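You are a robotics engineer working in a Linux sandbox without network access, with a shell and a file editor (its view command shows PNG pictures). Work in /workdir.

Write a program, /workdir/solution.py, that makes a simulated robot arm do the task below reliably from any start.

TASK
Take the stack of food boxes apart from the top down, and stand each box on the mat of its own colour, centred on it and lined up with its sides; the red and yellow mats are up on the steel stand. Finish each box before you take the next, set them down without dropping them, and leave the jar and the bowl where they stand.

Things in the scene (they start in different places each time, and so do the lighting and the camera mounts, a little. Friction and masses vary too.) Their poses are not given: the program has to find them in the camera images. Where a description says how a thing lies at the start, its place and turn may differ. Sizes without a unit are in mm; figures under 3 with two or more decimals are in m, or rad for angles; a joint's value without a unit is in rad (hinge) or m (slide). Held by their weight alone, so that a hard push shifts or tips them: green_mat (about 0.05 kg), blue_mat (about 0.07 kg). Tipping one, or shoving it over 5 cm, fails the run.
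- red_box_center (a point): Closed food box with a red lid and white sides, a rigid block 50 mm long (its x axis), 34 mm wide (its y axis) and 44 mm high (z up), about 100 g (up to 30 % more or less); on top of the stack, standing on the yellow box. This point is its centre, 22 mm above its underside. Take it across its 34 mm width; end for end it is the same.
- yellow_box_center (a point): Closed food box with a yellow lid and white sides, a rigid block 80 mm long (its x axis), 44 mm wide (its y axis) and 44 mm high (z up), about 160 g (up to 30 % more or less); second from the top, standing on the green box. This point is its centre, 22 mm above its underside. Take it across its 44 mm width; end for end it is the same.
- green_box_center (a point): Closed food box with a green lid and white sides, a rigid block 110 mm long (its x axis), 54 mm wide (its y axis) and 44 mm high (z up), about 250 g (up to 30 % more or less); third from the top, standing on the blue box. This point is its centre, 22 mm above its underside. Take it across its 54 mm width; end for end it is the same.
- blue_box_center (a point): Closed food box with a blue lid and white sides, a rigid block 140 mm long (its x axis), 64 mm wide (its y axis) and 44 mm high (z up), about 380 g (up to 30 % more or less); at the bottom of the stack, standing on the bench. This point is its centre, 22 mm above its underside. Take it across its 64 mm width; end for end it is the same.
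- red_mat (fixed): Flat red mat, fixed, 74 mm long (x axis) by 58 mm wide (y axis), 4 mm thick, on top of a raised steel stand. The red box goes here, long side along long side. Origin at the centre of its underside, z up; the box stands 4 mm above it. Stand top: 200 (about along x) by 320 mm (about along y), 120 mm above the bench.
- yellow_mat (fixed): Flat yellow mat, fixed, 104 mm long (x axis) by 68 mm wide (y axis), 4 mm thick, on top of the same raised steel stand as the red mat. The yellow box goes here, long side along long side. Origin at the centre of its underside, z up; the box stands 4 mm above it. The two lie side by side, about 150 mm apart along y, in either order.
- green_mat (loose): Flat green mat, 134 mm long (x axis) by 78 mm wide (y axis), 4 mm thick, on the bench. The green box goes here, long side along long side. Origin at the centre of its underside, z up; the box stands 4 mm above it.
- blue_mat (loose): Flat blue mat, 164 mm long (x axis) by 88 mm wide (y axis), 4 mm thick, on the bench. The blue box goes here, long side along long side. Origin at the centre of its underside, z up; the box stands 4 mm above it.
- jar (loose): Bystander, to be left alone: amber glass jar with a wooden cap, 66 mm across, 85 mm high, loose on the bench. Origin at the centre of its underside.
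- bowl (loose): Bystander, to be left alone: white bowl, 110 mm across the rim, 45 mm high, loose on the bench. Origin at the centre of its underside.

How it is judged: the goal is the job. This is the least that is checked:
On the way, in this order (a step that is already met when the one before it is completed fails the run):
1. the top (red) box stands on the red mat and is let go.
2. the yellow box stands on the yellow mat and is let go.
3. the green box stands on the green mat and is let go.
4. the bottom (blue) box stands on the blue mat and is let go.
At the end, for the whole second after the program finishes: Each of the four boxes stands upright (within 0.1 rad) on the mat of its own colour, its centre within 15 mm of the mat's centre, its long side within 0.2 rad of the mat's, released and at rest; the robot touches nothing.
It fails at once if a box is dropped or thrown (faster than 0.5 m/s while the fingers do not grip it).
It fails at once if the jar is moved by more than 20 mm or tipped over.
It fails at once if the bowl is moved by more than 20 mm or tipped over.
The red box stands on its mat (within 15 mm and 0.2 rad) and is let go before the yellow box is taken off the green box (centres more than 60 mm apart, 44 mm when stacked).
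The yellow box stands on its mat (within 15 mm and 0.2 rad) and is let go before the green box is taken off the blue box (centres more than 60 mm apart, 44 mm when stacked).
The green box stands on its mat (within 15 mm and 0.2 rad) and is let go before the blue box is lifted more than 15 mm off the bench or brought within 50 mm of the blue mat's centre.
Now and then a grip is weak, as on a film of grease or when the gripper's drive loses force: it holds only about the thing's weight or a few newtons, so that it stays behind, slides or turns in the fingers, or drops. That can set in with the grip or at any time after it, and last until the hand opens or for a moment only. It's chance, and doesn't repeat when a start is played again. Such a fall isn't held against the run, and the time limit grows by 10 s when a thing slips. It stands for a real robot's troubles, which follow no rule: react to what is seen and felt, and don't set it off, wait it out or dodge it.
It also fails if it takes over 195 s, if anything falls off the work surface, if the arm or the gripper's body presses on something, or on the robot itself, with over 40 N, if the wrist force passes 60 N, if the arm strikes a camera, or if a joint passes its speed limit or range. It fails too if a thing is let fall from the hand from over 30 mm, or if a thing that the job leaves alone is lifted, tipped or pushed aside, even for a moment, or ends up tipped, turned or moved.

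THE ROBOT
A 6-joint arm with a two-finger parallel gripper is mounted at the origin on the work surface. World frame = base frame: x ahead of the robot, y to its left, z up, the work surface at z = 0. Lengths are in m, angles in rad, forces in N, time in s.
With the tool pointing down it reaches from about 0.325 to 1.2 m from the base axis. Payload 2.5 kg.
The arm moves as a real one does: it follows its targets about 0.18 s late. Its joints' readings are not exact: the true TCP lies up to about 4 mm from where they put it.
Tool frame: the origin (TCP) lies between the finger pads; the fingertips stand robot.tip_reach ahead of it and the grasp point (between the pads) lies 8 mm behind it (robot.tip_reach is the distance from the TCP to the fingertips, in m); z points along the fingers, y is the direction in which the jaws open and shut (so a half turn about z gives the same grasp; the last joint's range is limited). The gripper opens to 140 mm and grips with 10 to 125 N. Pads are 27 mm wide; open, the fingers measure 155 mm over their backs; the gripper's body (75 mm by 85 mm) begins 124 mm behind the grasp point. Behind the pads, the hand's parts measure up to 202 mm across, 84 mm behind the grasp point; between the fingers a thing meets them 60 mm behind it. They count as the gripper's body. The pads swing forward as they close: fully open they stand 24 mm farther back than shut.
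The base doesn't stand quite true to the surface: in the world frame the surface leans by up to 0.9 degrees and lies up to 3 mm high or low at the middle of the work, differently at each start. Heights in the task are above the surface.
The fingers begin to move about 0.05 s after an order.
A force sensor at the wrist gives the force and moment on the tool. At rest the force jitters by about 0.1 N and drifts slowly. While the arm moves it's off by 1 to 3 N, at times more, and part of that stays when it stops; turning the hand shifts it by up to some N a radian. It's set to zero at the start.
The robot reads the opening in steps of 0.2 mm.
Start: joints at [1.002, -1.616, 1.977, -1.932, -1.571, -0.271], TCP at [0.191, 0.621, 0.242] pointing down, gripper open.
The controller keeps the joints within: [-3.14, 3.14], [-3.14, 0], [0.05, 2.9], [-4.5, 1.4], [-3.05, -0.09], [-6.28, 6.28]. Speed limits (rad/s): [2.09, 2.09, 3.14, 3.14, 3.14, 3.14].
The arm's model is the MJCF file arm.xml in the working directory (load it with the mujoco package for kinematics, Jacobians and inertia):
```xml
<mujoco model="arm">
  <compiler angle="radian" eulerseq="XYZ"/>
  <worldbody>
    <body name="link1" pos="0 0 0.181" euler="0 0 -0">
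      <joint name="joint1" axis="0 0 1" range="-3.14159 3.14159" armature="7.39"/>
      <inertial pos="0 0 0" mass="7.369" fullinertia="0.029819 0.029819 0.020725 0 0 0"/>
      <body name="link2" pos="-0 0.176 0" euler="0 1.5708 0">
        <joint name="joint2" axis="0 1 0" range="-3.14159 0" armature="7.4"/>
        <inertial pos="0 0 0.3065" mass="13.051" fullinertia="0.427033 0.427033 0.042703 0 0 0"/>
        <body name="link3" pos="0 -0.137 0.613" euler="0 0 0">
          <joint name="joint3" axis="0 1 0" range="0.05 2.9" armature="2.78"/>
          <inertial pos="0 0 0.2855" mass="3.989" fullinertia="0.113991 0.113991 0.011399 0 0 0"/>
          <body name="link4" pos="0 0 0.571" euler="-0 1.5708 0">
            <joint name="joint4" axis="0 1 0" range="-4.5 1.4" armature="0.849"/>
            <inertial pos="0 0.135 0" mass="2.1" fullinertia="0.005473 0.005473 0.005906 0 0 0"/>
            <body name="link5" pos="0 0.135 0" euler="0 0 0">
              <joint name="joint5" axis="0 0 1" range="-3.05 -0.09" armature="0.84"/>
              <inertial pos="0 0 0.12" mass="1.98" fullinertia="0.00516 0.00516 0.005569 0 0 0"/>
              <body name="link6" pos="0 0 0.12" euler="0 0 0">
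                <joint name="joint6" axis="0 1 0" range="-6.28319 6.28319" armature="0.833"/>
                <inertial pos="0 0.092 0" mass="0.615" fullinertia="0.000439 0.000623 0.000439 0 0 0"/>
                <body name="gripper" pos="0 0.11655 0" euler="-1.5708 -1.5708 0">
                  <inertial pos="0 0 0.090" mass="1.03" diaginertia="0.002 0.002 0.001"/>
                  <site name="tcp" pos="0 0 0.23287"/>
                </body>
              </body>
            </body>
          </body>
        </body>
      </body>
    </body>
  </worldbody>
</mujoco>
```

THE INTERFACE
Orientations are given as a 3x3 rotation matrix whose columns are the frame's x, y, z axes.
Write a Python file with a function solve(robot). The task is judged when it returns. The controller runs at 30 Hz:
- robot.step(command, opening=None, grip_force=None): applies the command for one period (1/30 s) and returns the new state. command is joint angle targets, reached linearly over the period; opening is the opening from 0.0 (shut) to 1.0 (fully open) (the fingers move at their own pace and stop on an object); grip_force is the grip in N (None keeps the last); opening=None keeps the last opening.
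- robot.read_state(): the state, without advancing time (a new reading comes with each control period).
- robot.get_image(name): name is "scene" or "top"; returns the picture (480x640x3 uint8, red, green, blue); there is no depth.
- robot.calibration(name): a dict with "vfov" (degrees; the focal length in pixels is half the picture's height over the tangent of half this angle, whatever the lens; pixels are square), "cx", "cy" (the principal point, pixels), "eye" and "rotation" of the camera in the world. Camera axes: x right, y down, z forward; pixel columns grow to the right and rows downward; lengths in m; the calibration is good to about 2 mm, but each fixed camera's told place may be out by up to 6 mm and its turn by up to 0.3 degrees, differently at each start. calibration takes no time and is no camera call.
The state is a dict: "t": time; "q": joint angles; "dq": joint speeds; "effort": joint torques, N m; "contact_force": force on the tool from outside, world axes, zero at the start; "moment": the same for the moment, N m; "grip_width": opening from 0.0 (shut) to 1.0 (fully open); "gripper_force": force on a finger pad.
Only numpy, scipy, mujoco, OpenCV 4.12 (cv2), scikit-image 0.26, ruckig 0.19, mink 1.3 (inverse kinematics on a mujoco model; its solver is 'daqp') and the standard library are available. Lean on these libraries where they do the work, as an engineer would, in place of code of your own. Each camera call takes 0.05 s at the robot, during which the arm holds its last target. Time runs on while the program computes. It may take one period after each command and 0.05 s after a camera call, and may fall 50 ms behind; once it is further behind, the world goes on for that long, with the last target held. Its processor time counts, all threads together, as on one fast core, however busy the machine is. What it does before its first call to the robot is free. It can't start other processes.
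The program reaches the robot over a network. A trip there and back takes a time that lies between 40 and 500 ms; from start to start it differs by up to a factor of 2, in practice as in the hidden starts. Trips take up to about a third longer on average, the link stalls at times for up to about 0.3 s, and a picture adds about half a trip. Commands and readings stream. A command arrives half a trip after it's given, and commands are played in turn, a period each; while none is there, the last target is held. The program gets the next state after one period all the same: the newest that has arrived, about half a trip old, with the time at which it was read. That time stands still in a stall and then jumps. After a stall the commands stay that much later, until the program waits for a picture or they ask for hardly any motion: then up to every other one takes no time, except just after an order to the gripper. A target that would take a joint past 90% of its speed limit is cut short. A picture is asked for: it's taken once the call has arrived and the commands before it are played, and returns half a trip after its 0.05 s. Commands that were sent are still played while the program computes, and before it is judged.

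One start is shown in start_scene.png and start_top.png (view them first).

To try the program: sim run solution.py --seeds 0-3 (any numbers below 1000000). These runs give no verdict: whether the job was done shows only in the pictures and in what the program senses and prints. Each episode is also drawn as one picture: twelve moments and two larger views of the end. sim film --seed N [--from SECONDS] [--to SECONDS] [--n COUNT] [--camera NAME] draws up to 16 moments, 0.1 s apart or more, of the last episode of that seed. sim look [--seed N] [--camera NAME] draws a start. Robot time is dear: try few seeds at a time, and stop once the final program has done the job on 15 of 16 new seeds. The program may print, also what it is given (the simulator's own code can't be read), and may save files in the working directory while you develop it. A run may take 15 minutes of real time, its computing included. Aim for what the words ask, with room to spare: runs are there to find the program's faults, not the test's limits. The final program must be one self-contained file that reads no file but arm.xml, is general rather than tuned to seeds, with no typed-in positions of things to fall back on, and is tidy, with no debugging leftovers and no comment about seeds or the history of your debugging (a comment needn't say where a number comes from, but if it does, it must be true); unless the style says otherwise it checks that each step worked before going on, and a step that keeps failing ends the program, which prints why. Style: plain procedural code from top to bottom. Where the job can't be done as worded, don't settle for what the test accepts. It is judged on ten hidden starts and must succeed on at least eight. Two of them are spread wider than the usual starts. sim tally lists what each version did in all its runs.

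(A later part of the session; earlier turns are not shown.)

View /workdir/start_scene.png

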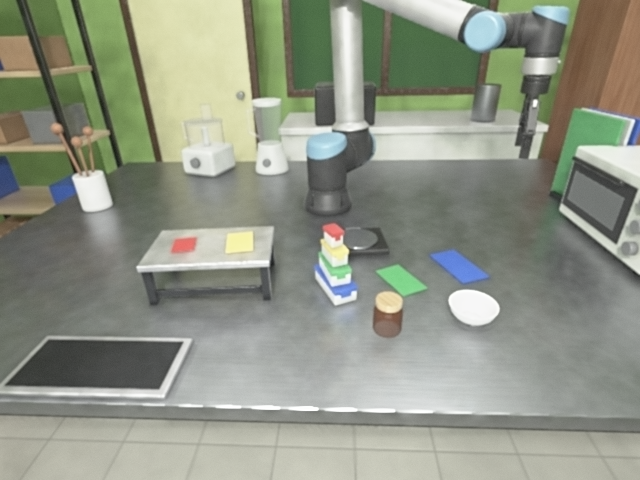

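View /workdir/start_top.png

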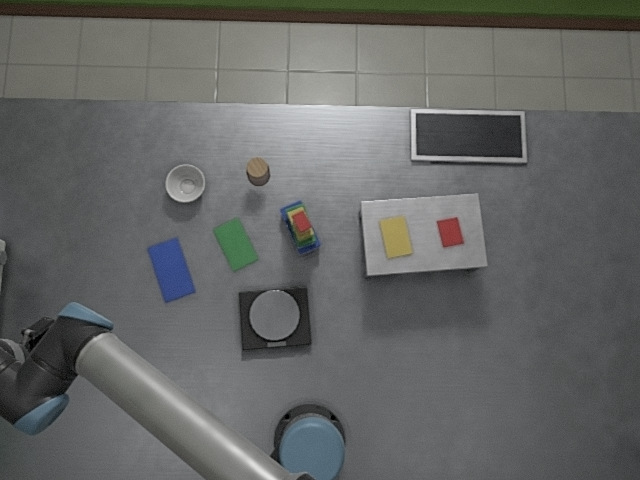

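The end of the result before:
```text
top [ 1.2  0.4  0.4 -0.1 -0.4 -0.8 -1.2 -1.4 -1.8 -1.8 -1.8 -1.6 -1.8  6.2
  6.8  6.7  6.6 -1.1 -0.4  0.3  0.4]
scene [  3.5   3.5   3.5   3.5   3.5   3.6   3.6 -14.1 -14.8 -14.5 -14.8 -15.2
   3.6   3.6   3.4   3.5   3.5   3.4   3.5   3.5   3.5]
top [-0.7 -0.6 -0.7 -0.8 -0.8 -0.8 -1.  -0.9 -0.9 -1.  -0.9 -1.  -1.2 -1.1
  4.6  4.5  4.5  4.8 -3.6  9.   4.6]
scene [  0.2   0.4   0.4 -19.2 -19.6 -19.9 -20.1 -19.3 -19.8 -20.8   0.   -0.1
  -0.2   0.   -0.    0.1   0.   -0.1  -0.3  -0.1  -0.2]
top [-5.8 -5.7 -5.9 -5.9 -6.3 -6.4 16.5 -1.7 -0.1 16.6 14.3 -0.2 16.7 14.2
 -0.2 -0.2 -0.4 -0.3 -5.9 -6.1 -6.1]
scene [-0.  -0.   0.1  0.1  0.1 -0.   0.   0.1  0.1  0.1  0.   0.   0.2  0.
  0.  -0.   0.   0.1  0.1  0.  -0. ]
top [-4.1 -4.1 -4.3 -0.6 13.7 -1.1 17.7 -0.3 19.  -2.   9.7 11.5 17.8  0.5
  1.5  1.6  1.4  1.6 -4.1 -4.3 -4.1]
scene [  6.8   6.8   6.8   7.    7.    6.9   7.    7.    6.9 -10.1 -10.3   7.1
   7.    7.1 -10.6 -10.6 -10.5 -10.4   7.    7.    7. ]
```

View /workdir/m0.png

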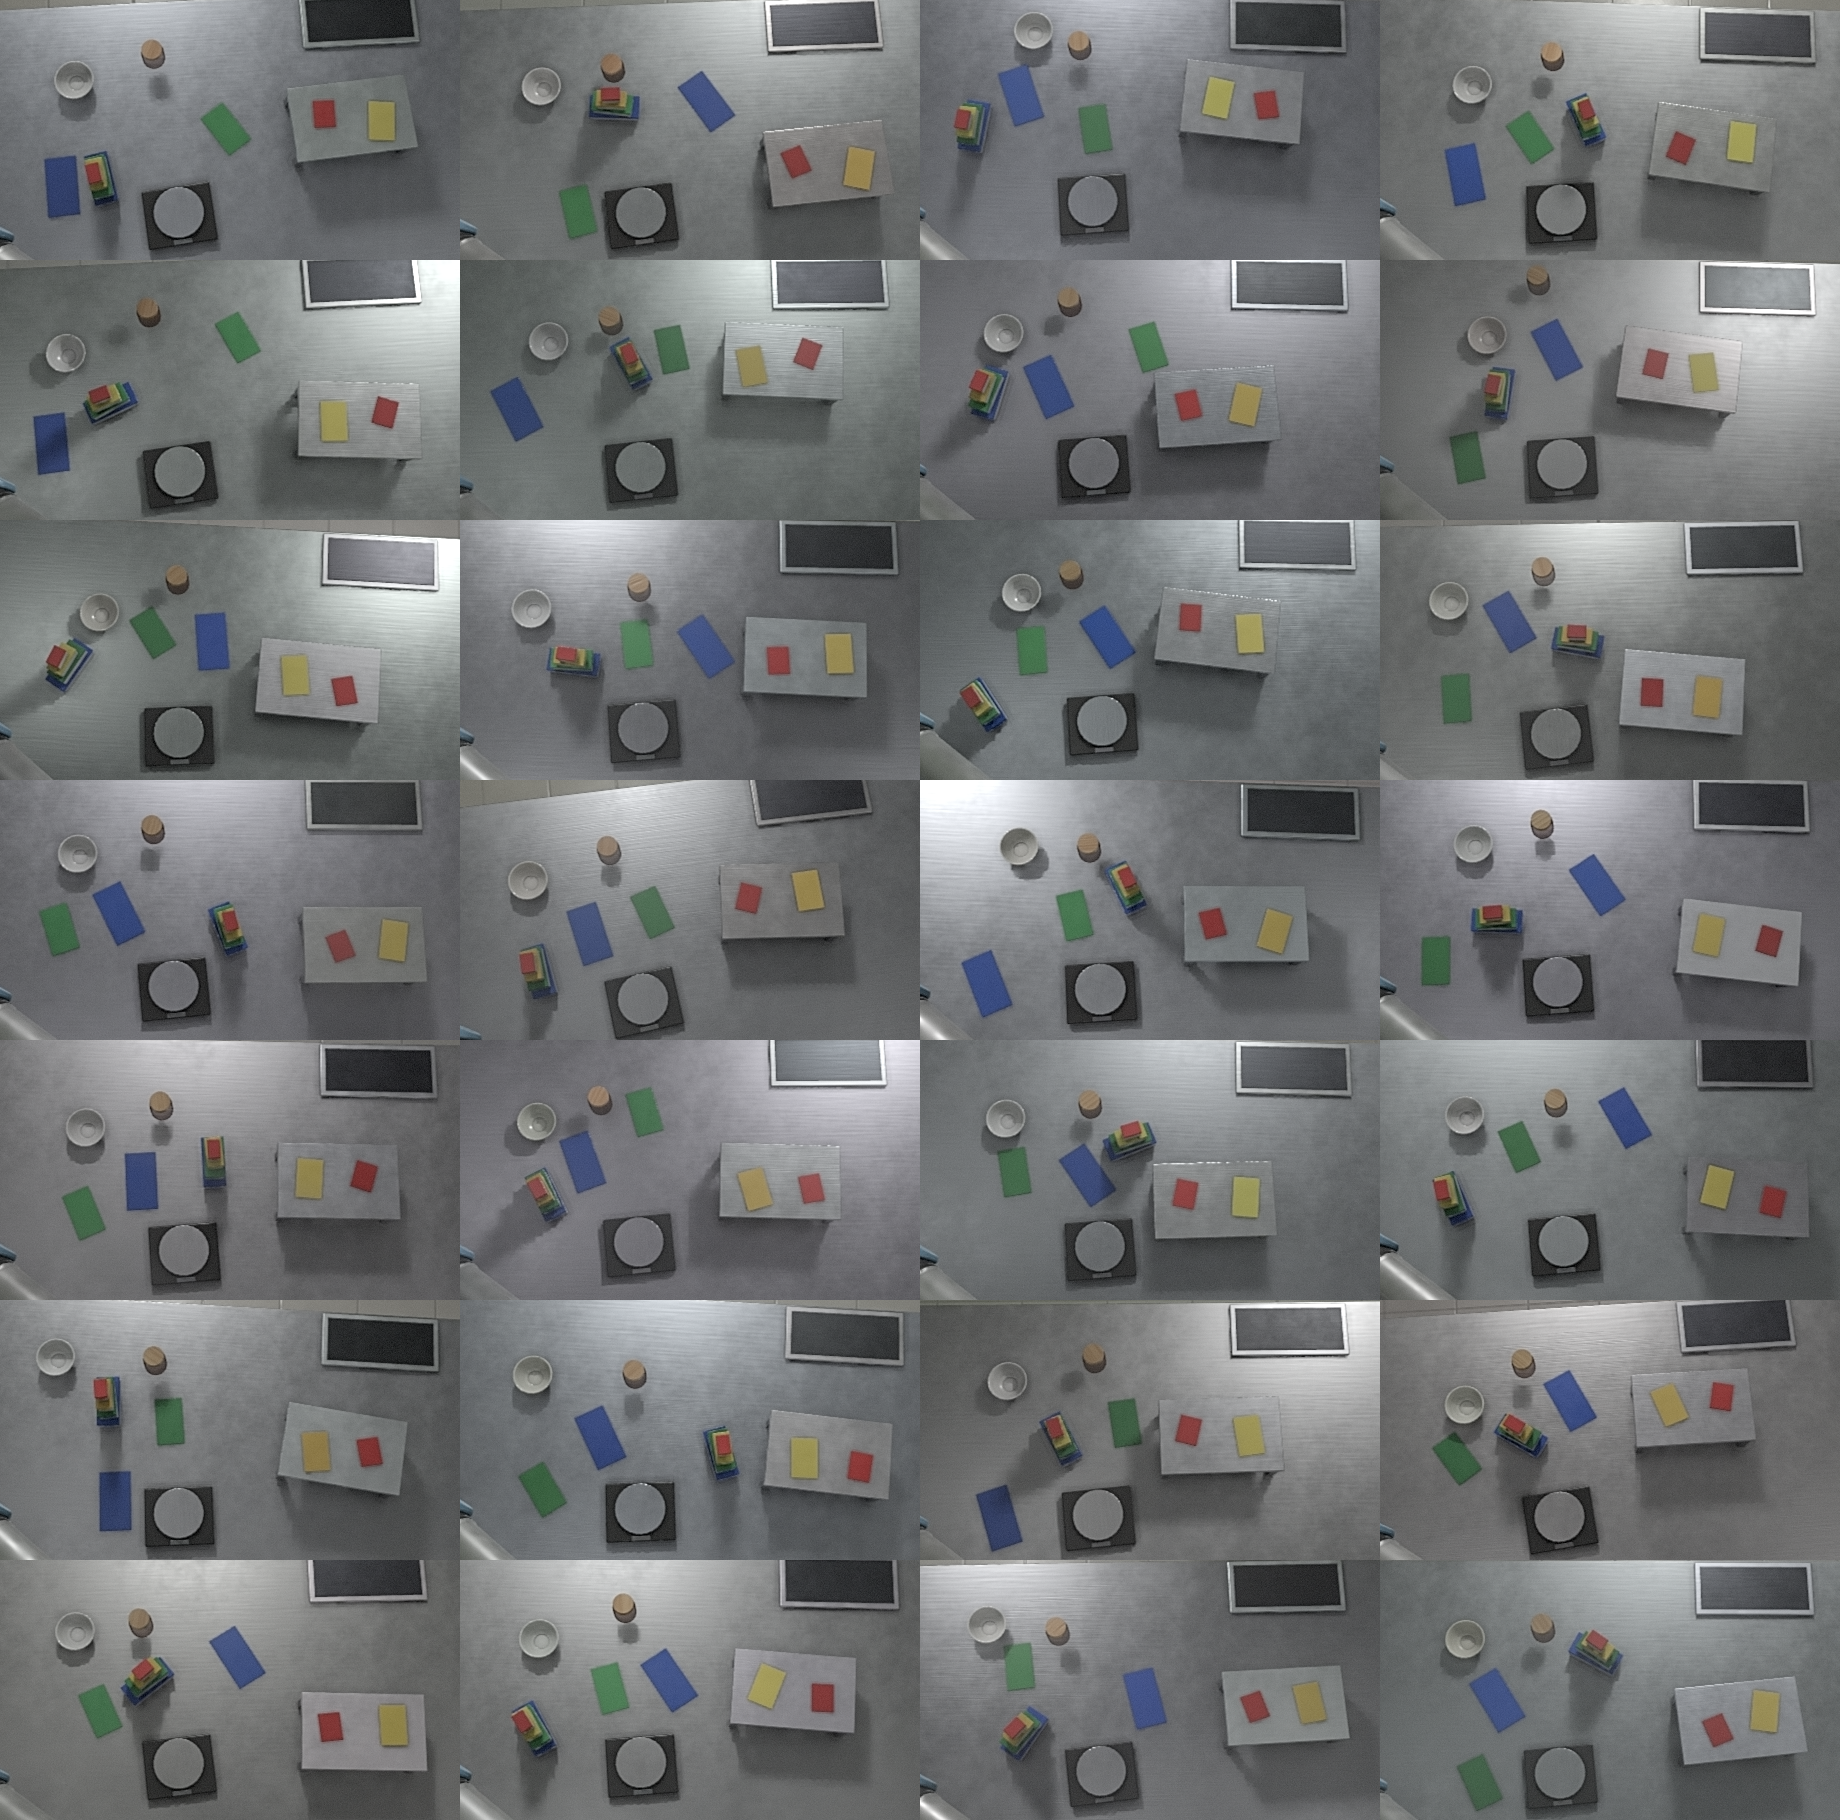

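```bash
cd /workdir; for s in $(seq 8 23); do sim look --seed $s --camera scene >/dev/null; done; cat > hs.py <<'E'
import cv2,numpy as np
def chroma(im,roi):
    im=im.astype(np.float32); med=np.median(im[roi].reshape(-1,3),axis=0); im=im*(med.mean()/med)
    r,g,b=im.transpose(2,0,1); u=r-(g+b)/2; v=(g-b)*.866
    return np.degrees(np.arctan2(v,u)),np.hypot(u,v)
out=[]
for ids,roi in ((list(range(1,17,2))+list(range(17,47)),np.s_[130:370,110:560]),(list(range(2,17,2))+list(range(47,63)),np.s_[185:360,110:520])):
    H=np.zeros((160,360))
    for i in ids:
        h,c=chroma(cv2.imread(f'pics/look_{i}.png')[:,:,::-1],roi)
        H+=np.histogram2d(c[roi].ravel(),((h[roi]+60)%360).ravel(),bins=(160,360),range=((0,160),(0,360)))[0]
    o=cv2.resize(cv2.applyColorMap(np.clip(np.log1p(H)*40,0,255).astype('uint8'),cv2.COLORMAP_JET),None,fx=4,fy=3,interpolation=0)
    for a in range(-60,300,20): cv2.putText(o,str(a),((a+60)*4,470),0,.45,(255,255,255)); cv2.line(o,((a+60)*4,0),((a+60)*4,480),(120,120,120))
    for c in range(20,160,20): cv2.putText(o,str(c),(0,c*3),0,.45,(255,255,255))
    out.append(o)
cv2.imwrite('z.png',np.vstack(out))
L=[cv2.imread(f'pics/look_{i}.png')[160:370,90:550] for i in range(47,63)]
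cv2.imwrite('m1.png',np.vstack([np.hstack(L[i:i+4]) for i in range(0,16,4)]))
E
python3 hs.py
```

View /workdir/z.png

View /workdir/m1.png

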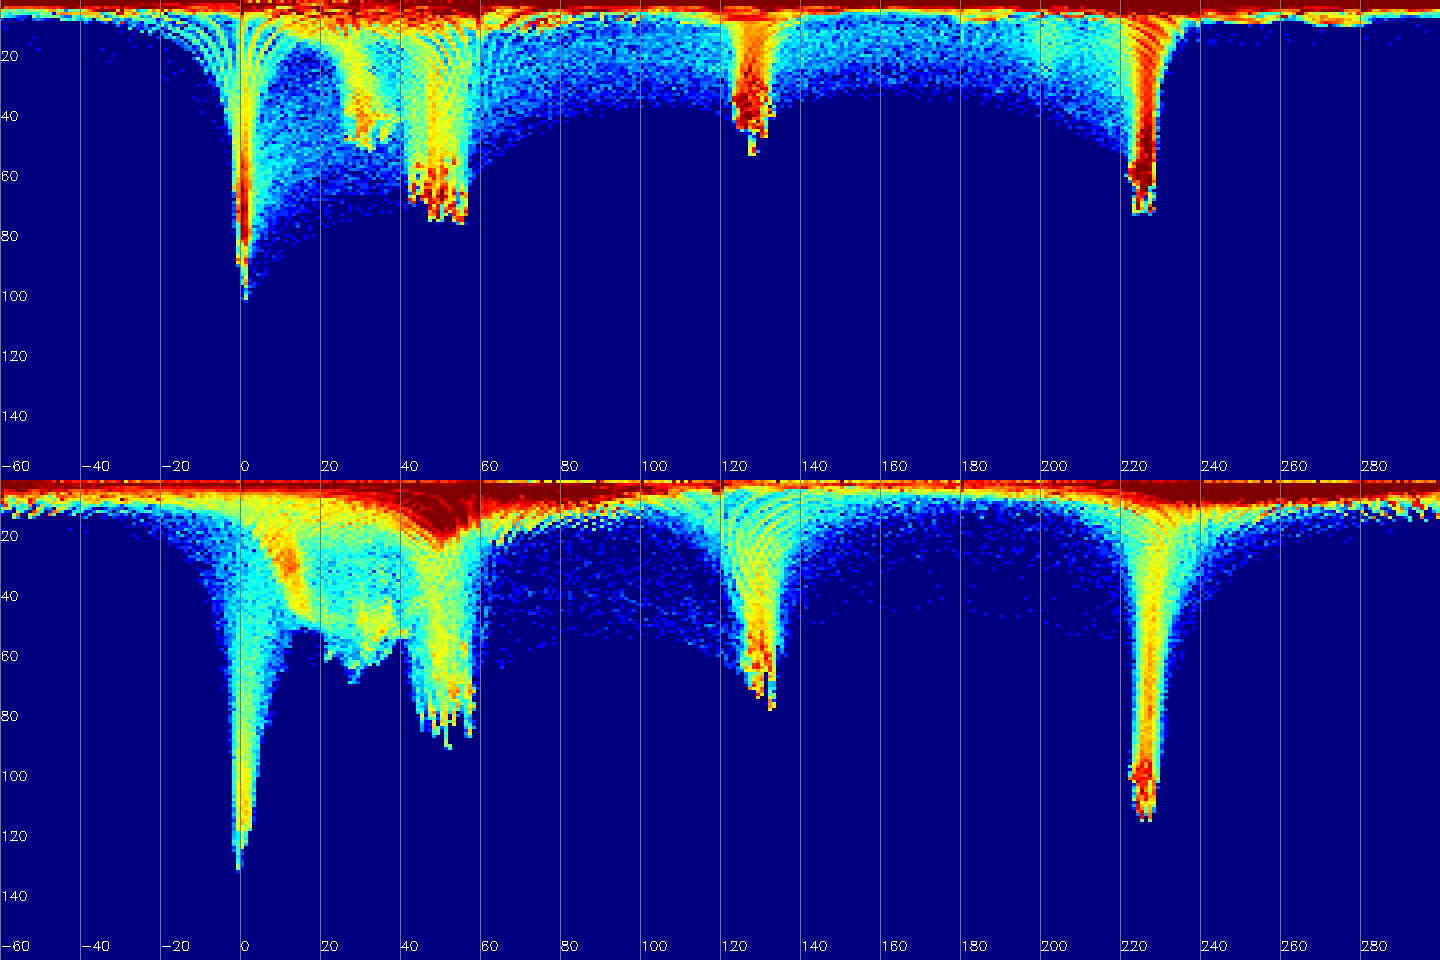

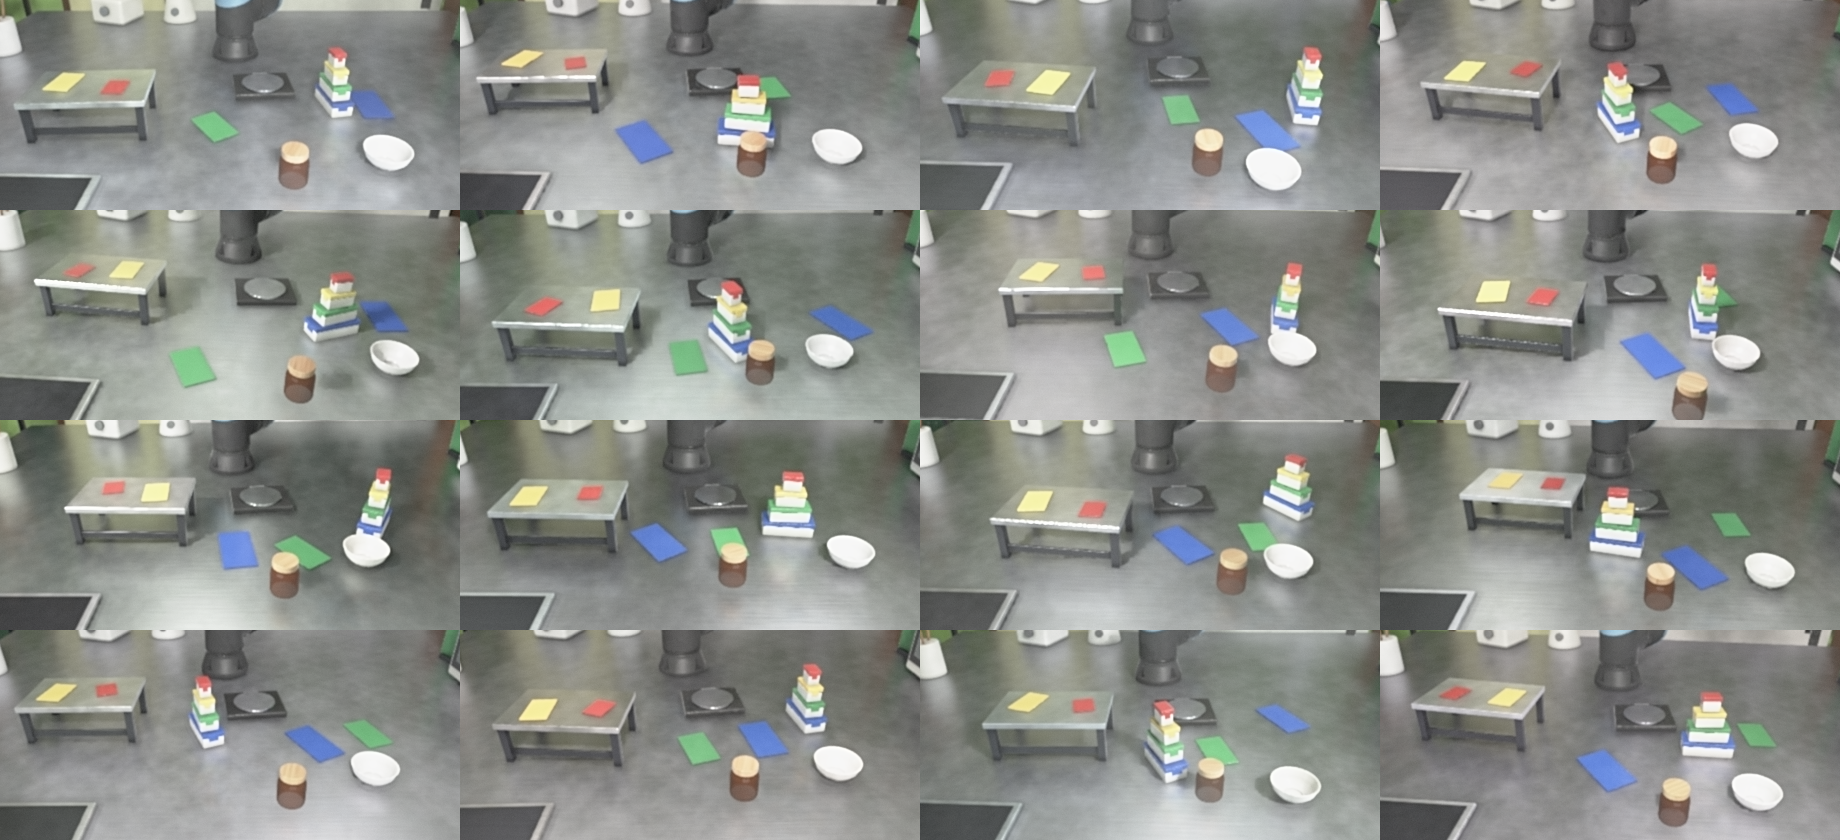

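```bash
cd /workdir; cat > part1.py <<'E'
"""Unstack four food boxes and stand each on the mat of its own colour.

Poses are 4x4 matrices in the bench frame (z = 0 on the bench). Things are found by
drawing a model of them and fitting it to the colours that the two cameras see.
"""
from itertools import product
from types import SimpleNamespace

import cv2
import mink
import mujoco
import numpy as np
import ruckig
from scipy.optimize import least_squares
from scipy.spatial.transform import Rotation

cv2.setNumThreads(1)

# ---------------------------------------------------------------- the things

ORDER = ("red", "yellow", "green", "blue")
BOX_HEIGHT = 0.044
BOX_SIZE = {"red": (0.050, 0.034, BOX_HEIGHT), "yellow": (0.080, 0.044, BOX_HEIGHT),
            "green": (0.110, 0.054, BOX_HEIGHT), "blue": (0.140, 0.064, BOX_HEIGHT)}
MAT_SIZE = {"red": (0.074, 0.058), "yellow": (0.104, 0.068),
            "green": (0.134, 0.078), "blue": (0.164, 0.088)}
MAT_THICKNESS = 0.004
STAND_SIZE, STAND_HEIGHT = (0.200, 0.320), 0.120
MAT_BASE = {"red": STAND_HEIGHT, "yellow": STAND_HEIGHT, "green": 0.0, "blue": 0.0}
JAR_RADIUS, JAR_HEIGHT = 0.033, 0.085
BOWL_RADIUS, BOWL_HEIGHT = 0.055, 0.045

# How the things look: the coloured parts of a box, and hues in degrees.
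LID_DEPTH, CLIP_DEPTH, CLIP_SHARE, BODY_INSET = 0.008, 0.018, 0.4, 0.0015
HUE = {"red": 0.0, "yellow": 50.0, "green": 128.0, "blue": 226.0}
JAR_CAP_HUE = 30.0
FULL_CHROMA = {"top": 22.0, "scene": 45.0}

# The plan view that is searched: its corner, its cell size and its shape.
PLAN_CORNER, PLAN_CELL, PLAN_SHAPE = np.array([0.2, -0.8]), 0.004, (220, 380)
SUPERSAMPLE = 4


# ---------------------------------------------------------------- geometry

def pose(position=(0, 0, 0), turn=(0, 0, 0)):
    """A pose from a position and a rotation vector."""
    result = np.eye(4)
    result[:3, :3] = cv2.Rodrigues(np.array(turn, float))[0]
    result[:3, 3] = position
    return result


def apply(frame, points):
    return np.asarray(points) @ frame[:3, :3].T + frame[:3, 3]


def raised(frame, height):
    return pose((0, 0, height)) @ frame


def nudged(frame, change):
    """The frame shifted by change[:3] and turned about its origin by change[3:]."""
    result = pose(frame[:3, 3] + change[:3], change[3:])
    result[:3, :3] = result[:3, :3] @ frame[:3, :3]
    return result


def angle_between(a, b):
    return Rotation.from_matrix(a[:3, :3].T @ b[:3, :3]).magnitude()


def corners(low, high):
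    return np.array(list(product(*zip(low, high))))


def box_corners(colour):
    half = np.array(BOX_SIZE[colour]) / 2
    return corners(-half, half)


def rectangle(size, z=0.0):
    return np.array([(i * size[0] / 2, j * size[1] / 2, z)
                     for i, j in ((1, 1), (-1, 1), (-1, -1), (1, -1))])


def box_faces(colour):
    """Corners, outward normal and colouring of a box's faces, in drawing order."""
    length, width, height = BOX_SIZE[colour]
    top = rectangle((length, width), height / 2)
    rim = rectangle((length, width), height / 2 - LID_DEPTH)
    inner = (length - 2 * BODY_INSET, width - 2 * BODY_INSET)
    neck, foot = rectangle(inner, height / 2 - LID_DEPTH), rectangle(inner, -height / 2)
    sides = [(i, (i + 1) % 4, n) for i, n in enumerate(((0, 1, 0), (-1, 0, 0), (0, -1, 0), (1, 0, 0)))]
    faces = [(rim, (0, 0, -1), True), (foot, (0, 0, -1), False)]
    faces += [([neck[i], neck[j], foot[j], foot[i]], n, False) for i, j, n in sides]
    faces += [([top[i], top[j], rim[j], rim[i]], n, True) for i, j, n in sides]
    for end in (-1, 1):
        clip = [(end * length / 2, side * CLIP_SHARE * width / 2, height / 2 - depth)
                for side, depth in ((1, 0), (-1, 0), (-1, CLIP_DEPTH), (1, CLIP_DEPTH))]
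        faces.append((clip, (end, 0, 0), True))
    faces.append((top, (0, 0, 1), True))
    return [np.array(part) for part in zip(*faces)]


FACES = {colour: box_faces(colour) for colour in ORDER}


# ---------------------------------------------------------------- pictures

def read_camera(calibration):
    focal = 240 / np.tan(np.radians(calibration["vfov"]) / 2)
    frame = pose(calibration["eye"])
    frame[:3, :3] = calibration["rotation"]
    return SimpleNamespace(focal=focal, centre=np.array([calibration["cx"], calibration["cy"]]), frame=frame)


def project(camera, points):
    local = (np.asarray(points) - camera.frame[:3, 3]) @ camera.frame[:3, :3]
    return local[..., :2] / local[..., 2:] * camera.focal + camera.centre


def point_at_height(camera, pixel, z):
    ray = camera.frame[:3, :3] @ np.append((pixel - camera.centre) / camera.focal, 1.0)
    return camera.frame[:3, 3] + ray * (z - camera.frame[2, 3]) / ray[2]


def plan_view(camera, image, z):
    """The image as it falls on the level plane at height z; rows run along x, columns along y."""
    cells = rectangle((PLAN_SHAPE[0], PLAN_SHAPE[1]))[:, :2] + np.array(PLAN_SHAPE) / 2
    pixels = project(camera, np.c_[PLAN_CORNER + cells * PLAN_CELL, np.full(4, z)])
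    warp = cv2.getPerspectiveTransform(np.float32(pixels), np.float32(cells[:, ::-1]))
    return cv2.warpPerspective(np.float32(image), warp, PLAN_SHAPE[::-1], borderMode=cv2.BORDER_REPLICATE)


def analyse(name, camera, image):
    """Brightness, hue and chroma of a picture, and each colour's share of each pixel."""
    rgb = image.astype(np.float32)
    grey = rgb.mean(axis=2)
    bench = np.median(plan_view(camera, rgb, 0.0)[::4, ::4], axis=(0, 1))
    unclipped = np.clip((250 - grey) / 100, 0, 1)[..., None]
    r, g, b = np.moveaxis(rgb * (1 + (bench.mean() / bench - 1) * unclipped), 2, 0)
    chroma, hue = cv2.cartToPolar(r - (g + b) / 2, (g - b) * 0.866, angleInDegrees=True)
    share = {}
    for i, colour in enumerate(ORDER):
        # A pixel on an edge is split between the two nearest colours.
        away = np.radians((hue - HUE[colour] + 180) % 360 - 180)
        above = np.radians((HUE[ORDER[(i + 1) % 4]] - HUE[colour]) % 360)
        below = np.radians((HUE[colour] - HUE[ORDER[i - 1]]) % 360)
        gap = np.where(away > 0, np.float32(above), np.float32(below))
        amount = chroma * np.sin(np.maximum(gap - np.abs(away), 0)) / np.sin(gap)
        full = cv2.dilate(cv2.blur(amount, (3, 3)), np.ones((5, 5)))
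        share[colour] = np.clip(amount / np.maximum(full, FULL_CHROMA[name]) * 1.2 - 0.1, 0, 1)
    return SimpleNamespace(grey=grey, hue=hue, chroma=chroma, share=share)


def hue_mask(picture, hue, tolerance):
    return (np.abs((picture.hue - hue + 180) % 360 - 180) < tolerance) & (picture.chroma > 13)


# ---------------------------------------------------------------- drawing and fitting

def draw(scene, name, colour, window):
    """The share of a colour that the scene's model predicts in a window of a camera's picture."""
    camera = scene.cameras[name]
    eye = camera.frame[:3, 3]
    left, top, width, height = window
    canvas = np.zeros((height * SUPERSAMPLE, width * SUPERSAMPLE), np.uint8)

    def outline(points):
        pixels = (project(camera, points) - (left, top) + 0.5) * SUPERSAMPLE - 0.5
        return np.int32(np.round(pixels * 16))

    def fill(polygon, coloured):
        cv2.fillConvexPoly(canvas, polygon, 255 * int(coloured), shift=4)

    if colour in scene.mats:
        slab = np.vstack([rectangle(MAT_SIZE[colour], z) for z in (0, MAT_THICKNESS)])
        fill(cv2.convexHull(outline(apply(scene.mats[colour], slab))), True)
    for points, _ in scene.fingers:
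        fill(cv2.convexHull(outline(points)), False)
    for other, box in sorted(scene.boxes.items(), key=lambda item: -np.linalg.norm(item[1][:3, 3] - eye)):
        quads, normals, coloured = FACES[other]
        facing = np.sum((apply(np.linalg.inv(box), eye) - quads[:, 0]) * normals, axis=1) > 0
        for polygon, lid in zip(outline(apply(box, quads[facing])), coloured[facing]):
            fill(polygon, lid and other == colour)
    for points, outward in scene.fingers:
        if (eye - points.mean(axis=0)) @ outward > 0:
            fill(cv2.convexHull(outline(points)), False)
    small = cv2.resize(canvas, (width, height), interpolation=cv2.INTER_AREA)
    return cv2.GaussianBlur(np.float32(small) / 255, (0, 0), 0.8)


def window_around(scene, name, colour, points, margin=9):
    """A camera, a colour and the part of the picture that holds the points."""
    pixels = project(scene.cameras[name], points)
    low = np.clip(pixels.min(axis=0) - margin, 0, (632, 472)).astype(int)
    high = np.clip(pixels.max(axis=0) + margin, low + 8, (640, 480)).astype(int)
    return name, colour, (*low, *(high - low))


def box_windows(scene, colour, names):
    return [window_around(scene, name, colour, apply(scene.boxes[colour], box_corners(colour))) for name in names]


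def mat_windows(scene, colour, names):
    return [window_around(scene, name, colour, apply(scene.mats[colour], rectangle(MAT_SIZE[colour])))
            for name in names]


def mismatch(scene, pictures, windows):
    """Drawn minus seen colour for every pixel of the windows that the jar and the bowl don't hide."""
    parts = []
    for name, colour, window in windows:
        left, top, width, height = window
        area = np.s_[top:top + height, left:left + width]
        error = draw(scene, name, colour, window) - pictures[name].share[colour][area]
        parts.append((error * scene.unhidden[name][area]).ravel())
    return np.concatenate(parts)


def fit(scene, pictures, windows, set_model, spread, rounds=12):
    """Fit the changes that set_model makes to the scene, each expected to be about its spread.

    Leaves the scene at the best fit, and returns the changes and the remaining cost.
    """
    spread = np.array(spread, float)
    free = np.flatnonzero(spread)
    probe = np.minimum(spread[free] / 3, np.where(spread[free] < 0.04, 0.0007, 0.015))

    def changes(x):
        full = np.zeros(len(spread))
        full[free] = x * probe
        return full

    def residuals(x):
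        set_model(changes(x))
        return np.concatenate([mismatch(scene, pictures, windows), x * probe / spread[free]])

    def jacobian(x):
        return np.array([residuals(x + e) - residuals(x - e) for e in np.eye(len(x))]).T / 2

    result = least_squares(residuals, np.zeros(len(free)), jacobian, x_scale=5.0, loss="soft_l1", f_scale=0.5,
                           ftol=2e-3, xtol=1e-2, max_nfev=rounds)
    set_model(changes(result.x))
    return changes(result.x), result.cost


def fit_box(scene, pictures, colour, start, spread, windows=None):
    """Fit one box's pose from a starting pose; spread is along, then about, the start's own axes."""
    def set_model(change):
        scene.boxes[colour] = start @ pose(change[:3], change[3:])

    scene.boxes[colour] = start
    return fit(scene, pictures, windows or box_windows(scene, colour, pictures), set_model, spread)


def explained(scene, pictures, colour):
    """How much of the difference that a box ought to make to the pictures is really there (1 is all)."""
    windows = box_windows(scene, colour, pictures)
    with_box = mismatch(scene, pictures, windows)
    box = scene.boxes.pop(colour)
    without = mismatch(scene, pictures, windows)
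    scene.boxes[colour] = box
    effect = without - with_box
    return without @ effect / max(effect @ effect, 1.0)


# ---------------------------------------------------------------- the first survey

def stamp(size, yaw=0.0, rim=0.012, hollow=False):
    """A plan-view template: a rectangle (two sizes) or a disc (one size), filled or as an outline."""
    half = int((np.linalg.norm(size) / 2 + rim) / PLAN_CELL) + 1
    x, y = np.mgrid[-half:half + 1, -half:half + 1] * PLAN_CELL
    if len(size) == 1:
        outside = np.hypot(x, y) - size[0] / 2
    else:
        outside = np.maximum(np.abs(x * np.cos(yaw) + y * np.sin(yaw)) - size[0] / 2,
                             np.abs(y * np.cos(yaw) - x * np.sin(yaw)) - size[1] / 2)
    if hollow:
        inner, outer = np.clip(1 - np.abs(outside) / PLAN_CELL, 0, 1), np.abs(outside) < rim
    else:
        inner, outer = np.clip(0.5 - outside / PLAN_CELL, 0, 1), (outside > 0) & (outside < rim)
    return np.float32(inner / inner.sum() - outer / outer.sum())


def best_match(plan, size, yaws, z, near=None, hollow=False):
    """The score and pose at which a shape best matches a plan view; near is a centre and a radius."""
    cells = np.moveaxis(np.indices(PLAN_SHAPE), 0, 2) * PLAN_CELL + PLAN_CORNER
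    centre, radius = near or ((0, 0), 1.2)
    allowed = np.linalg.norm(cells - centre, axis=2) < radius
    best = (-np.inf, None)
    for yaw in yaws:
        score = np.where(allowed, cv2.filter2D(plan, -1, stamp(size, yaw, hollow=hollow)), -np.inf)
        cell = np.unravel_index(score.argmax(), PLAN_SHAPE)
        if score[cell] > best[0]:
            best = (score[cell], pose((*cells[cell], z), (0, 0, yaw)))
    return best


def find_shape(scene, picture, label, hue, size, z, tolerance=13):
    """The pose of a coloured rectangle or disc at height z in the top picture."""
    plan = plan_view(scene.cameras["top"], hue_mask(picture, hue, tolerance), z)
    yaws = np.linspace(-np.pi / 2, np.pi / 2, 24, endpoint=False) if len(size) == 2 else [0.0]
    score, found = best_match(plan, size, yaws, z)
    if score < 0.4:
        raise RuntimeError(f"can't find the {label}")
    return found


def find_bystanders(scene, pictures):
    """Find the jar and the bowl, and the pixels in which they may hide other things."""
    scene.jar = find_shape(scene, pictures["top"], "jar", JAR_CAP_HUE, (2 * JAR_RADIUS,), JAR_HEIGHT, 10)
    side = pictures["scene"]
    white = plan_view(scene.cameras["scene"], side.grey - 2 * side.chroma, BOWL_HEIGHT)
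    top = plan_view(scene.cameras["top"], pictures["top"].grey, BOWL_HEIGHT)
    disc, ring = stamp((2 * BOWL_RADIUS,)), stamp((2 * BOWL_RADIUS - 0.005,), hollow=True)
    evidence = np.maximum(cv2.filter2D(white, -1, disc), 0) * np.maximum(cv2.filter2D(top, -1, ring), 0)
    cell = np.unravel_index(evidence.argmax(), PLAN_SHAPE)
    scene.bowl = pose((*(PLAN_CORNER + np.array(cell) * PLAN_CELL), BOWL_HEIGHT))
    circle = np.array([(np.cos(a), np.sin(a), 0) for a in np.linspace(0, 2 * np.pi, 24)])
    for name, camera in scene.cameras.items():
        scene.unhidden[name] = np.ones((480, 640), np.float32)
        for frame, rim, foot in ((scene.jar, JAR_RADIUS, JAR_RADIUS), (scene.bowl, BOWL_RADIUS, BOWL_RADIUS / 2)):
            body = np.vstack([circle * (rim + 0.005) + (0, 0, 0.005), circle * (foot + 0.005) - (0, 0, frame[2, 3])])
            hull = cv2.convexHull(np.int32(np.round(project(camera, apply(frame, body)))))
            cv2.fillConvexPoly(scene.unhidden[name], hull, 0.0)


def find_stand(scene, pictures):
    """Match the stand's outline to the edges around the two mats that lie on it."""
    edges = np.zeros(PLAN_SHAPE, np.float32)
    for name, camera in scene.cameras.items():
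        plan = plan_view(camera, pictures[name].grey, STAND_HEIGHT)
        edges += np.minimum(np.hypot(*np.gradient(plan)), 15)
    middle = (scene.mats["red"][:2, 3] + scene.mats["yellow"][:2, 3]) / 2
    yaws = np.arange(-0.5, 0.5, 0.025)
    scene.stand = best_match(edges, STAND_SIZE, yaws, STAND_HEIGHT, (middle, 0.05), hollow=True)[1]


def align_cameras(scene, pictures):
    """Fit the mats, the top box, the bench's lean and the cameras' errors to both pictures at once."""
    told = {name: camera.frame for name, camera in scene.cameras.items()}
    mats, top_box = dict(scene.mats), scene.boxes["red"]
    middle = np.mean([mat[:3, 3] for mat in mats.values()], axis=0) * (1, 1, 0)

    def set_model(change):
        bench, top, side, box, *moves = change.reshape(-1, 6)
        scene.bench = nudged(pose(middle), bench) @ pose(-middle)
        for name, error in (("top", top), ("scene", side)):
            scene.cameras[name].frame = np.linalg.inv(scene.bench) @ nudged(told[name], error)
        scene.boxes["red"] = nudged(top_box, box)
        for colour, move in zip(ORDER, moves):
            scene.mats[colour] = nudged(mats[colour], move)

    bench, camera, flat = [0, 0, 0.002, 0.008, 0.008, 0], [0.003] * 3 + [0.0025] * 3, [0.03, 0.03, 0, 0, 0, 0.3]
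    windows = box_windows(scene, "red", pictures)
    for colour in ORDER:
        windows += mat_windows(scene, colour, pictures)
    fit(scene, pictures, windows, set_model, bench + camera * 2 + flat * 5, rounds=8)


def fit_stack(scene, pictures):
    """Refine the poses of the stacked boxes, from the top down."""
    for colour in ORDER:
        fit_box(scene, pictures, colour, scene.boxes[colour], (0.02, 0.02, 0, 0, 0, 0.3))


def survey(scene, pictures):
    """Build the model of the scene from one picture of each camera."""
    top = pictures["top"]
    find_bystanders(scene, pictures)
    for colour in ORDER:
        found = find_shape(scene, top, f"{colour} mat", HUE[colour], MAT_SIZE[colour], MAT_BASE[colour] + MAT_THICKNESS)
        scene.mats[colour] = raised(found, -MAT_THICKNESS)
    lid = find_shape(scene, top, "red box", HUE["red"], BOX_SIZE["red"][:2], 4 * BOX_HEIGHT)
    for level, colour in enumerate(ORDER):
        scene.boxes[colour] = raised(lid, -(level + 0.5) * BOX_HEIGHT)
    fit_stack(scene, {"top": top})
    align_cameras(scene, pictures)
    fit_stack(scene, pictures)
    find_bystanders(scene, pictures)
    find_stand(scene, pictures)


def new_scene(calibrations):
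    return SimpleNamespace(cameras={name: read_camera(told) for name, told in calibrations.items()},
                           bench=np.eye(4), mats={}, boxes={}, fingers=[], unhidden={},
                           jar=None, bowl=None, stand=None)
E
cat > tv.py <<'E'
import pickle,glob,time,sys
import part1 as S
from part1 import *
np.set_printoptions(precision=4,suppress=True,linewidth=150)
def overlay(sc,name,im,k=3):
    o=cv2.resize(im[:,:,::-1],None,fx=k,fy=k,interpolation=cv2.INTER_CUBIC); cam=sc.cameras[name]
    def pl(P,c): cv2.polylines(o,[np.int32(((project(cam,P)+.5)*k-.5)*16)],True,c,1,cv2.LINE_AA,4)
    for c,m in sc.mats.items(): pl(apply(m,rectangle(MAT_SIZE[c],.004)),(255,0,255))
    for c,m in sc.boxes.items(): pl(apply(m,rectangle(BOX_SIZE[c],.022)),(0,0,0))
    circle = np.array([(np.cos(a), np.sin(a), 0) for a in np.linspace(0, 2 * np.pi, 24)])
    pl(apply(sc.jar,circle*.033),(255,0,255));pl(apply(sc.bowl,circle*.055),(255,0,255));pl(apply(sc.stand,rectangle(STAND_SIZE)),(255,0,255))
    return o
if __name__=='__main__':
  D=[pickle.load(open(f,'rb')) for f in sorted(glob.glob('data/p_*'))]
  rows=[];keep=[]
  for d in D:
    t=time.process_time()
    sc=new_scene({n:d['c'+n] for n in('top','scene')})
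    pics={n:analyse(n,sc.cameras[n],d[n][0]) for n in sc.cameras}
    t1=time.process_time(); survey(sc,pics); print('time',t1-t,time.process_time()-t1)
    print('bench',sc.bench[2],[round(float(explained(sc,pics,c)),2) for c in ORDER])
    for c in ORDER:
        r=[]
        for n in pics:
            w=mat_windows(sc,c,[n]); m=sc.mats[c]
            def f(ch): sc.mats[c]=nudged(m,ch)
            r.append(fit(sc,pics,w,f,[.02,.02,0,0,0,.3])[0][[0,1,5]]); sc.mats[c]=m
            b=sc.boxes[c]; fit_box(sc,{n:pics[n]},c,b,[.02,.02,0,0,0,.3]); r.append((sc.boxes[c]-b)[:2,3]); sc.boxes[c]=b
        print(c,sc.boxes[c][:3,3],*r)
    rows.append(np.hstack([overlay(sc,'top',d['top'][0],2)[260:660,200:1120],overlay(sc,'scene',d['scene'][0],2)[340:740,160:1080]])); keep.append((sc,pics))
  cv2.imwrite('z.png',np.vstack(rows))
  def cost(x):
    S.LID_DEPTH,S.CLIP_DEPTH,S.CLIP_SHARE,S.BODY_INSET=x
    for c in ORDER: S.FACES[c]=box_faces(c)
    return np.concatenate([mismatch(sc,p,box_windows(sc,c,['scene'])) for sc,p in keep for c in ORDER]).astype(float)
  print(least_squares(cost,[.008,.018,.4,.0015],diff_step=.1,x_scale=[.001,.001,.1,.001]).x)
E
OMP_NUM_THREADS=1 python3 tv.py
```

View /workdir/z.png

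```text
time 0.06892737300000001 1.9857912599999998
bench [-0.0018  0.0092  1.      0.0021] [0.95, 1.09, 0.97, 1.06]
red [0.5444 0.4102 0.154 ] [-0.0001 -0.0001  0.002 ] [-0.0001  0.0002] [0.0011 0.0013 0.0002] [ 0.0015 -0.0011]
yellow [0.5441 0.4089 0.11  ] [-0.0001 -0.0001  0.0027] [-0.001  -0.0002] [0.0006 0.0007 0.0041] [ 0.0054 -0.0015]
green [0.5456 0.4125 0.066 ] [0.0004 0.0002 0.0017] [-0.0004  0.0003] [-0.0013 -0.0001 -0.0022] [ 0.0017 -0.0021]
blue [0.5456 0.4132 0.022 ] [ 0.0001 -0.      0.0008] [-0.0011 -0.    ] [-0.0004 -0.0002 -0.0009] [ 0.0032 -0.0015]
time 0.0653087499999998 2.0414346270000006
bench [-0.0111  0.002   0.9999  0.0044] [0.94, 1.14, 0.95, 1.1]
red [ 0.4983 -0.0729  0.154 ] [ 0.     -0.      0.0065] [0. 0.] [-0.0005  0.0001 -0.015 ] [ 0.0008 -0.0006]
yellow [ 0.4998 -0.0724  0.11  ] [0. 0. 0.] [-0.0004 -0.0009] [ 0.0038  0.0008 -0.0724] [ 0.0075 -0.0005]
green [ 0.4989 -0.0757  0.066 ] [0.     0.     0.0002] [-0.0003  0.0001] [ 0.      0.     -0.0007] [ 0.0014 -0.0013]
blue [ 0.4979 -0.0757  0.022 ] [-0.     -0.0005 -0.0028] [-0.0004 -0.001 ] [ 0.0002  0.     -0.0038] [0.0052 0.0025]
time 0.05902401500000032 1.8586180250000002
bench [ 0.0027 -0.0005  1.     -0.0024] [0.93, 1.12, 1.02, 1.04]
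red [0.473  0.2909 0.154 ] [-0.     -0.     -0.0004] [-0.0007 -0.0004] [ 0.0015 -0.0001 -0.0324] [0.0048 0.0004]
yellow [0.4733 0.2891 0.11  ] [-0.      0.      0.0031] [-0.001   0.0002] [-0.0001  0.0001 -0.0205] [ 0.0081 -0.0017]
green [0.4753 0.2868 0.066 ] [0.0004 0.     0.    ] [-0.0017 -0.0004] [-0.0011  0.     -0.0015] [ 0.0069 -0.0013]
blue [0.4742 0.2874 0.022 ] [ 0.0005  0.0001 -0.0018] [-0.0016  0.0001] [-0.0008  0.      0.0037] [ 0.0059 -0.0018]
time 0.06135846799999989 1.9414469639999998
bench [-0.0039  0.0093  0.9999  0.0035] [0.93, 1.1, 0.95, 1.06]
red [0.5361 0.2458 0.154 ] [-0.0002 -0.0002  0.0093] [-0.0001  0.0003] [ 0.0022  0.0008 -0.0134] [ 0.0016 -0.0012]
yellow [0.5384 0.2447 0.11  ] [-0.      0.     -0.0018] [-0.0005  0.    ] [-0.0001  0.0001 -0.0119] [ 0.0034 -0.0018]
green [0.5407 0.2446 0.066 ] [ 0.0002 -0.0001 -0.0024] [-0.0005 -0.0007] [-0.0014 -0.0002  0.0015] [0.0013 0.0022]
blue [0.546  0.2472 0.022 ] [0.0001 0.0002 0.0012] [-0.0006 -0.0002] [-0.0001 -0.0001  0.0003] [0.0013 0.0006]
[0.0113 0.0224 0.4334 0.0042]
```

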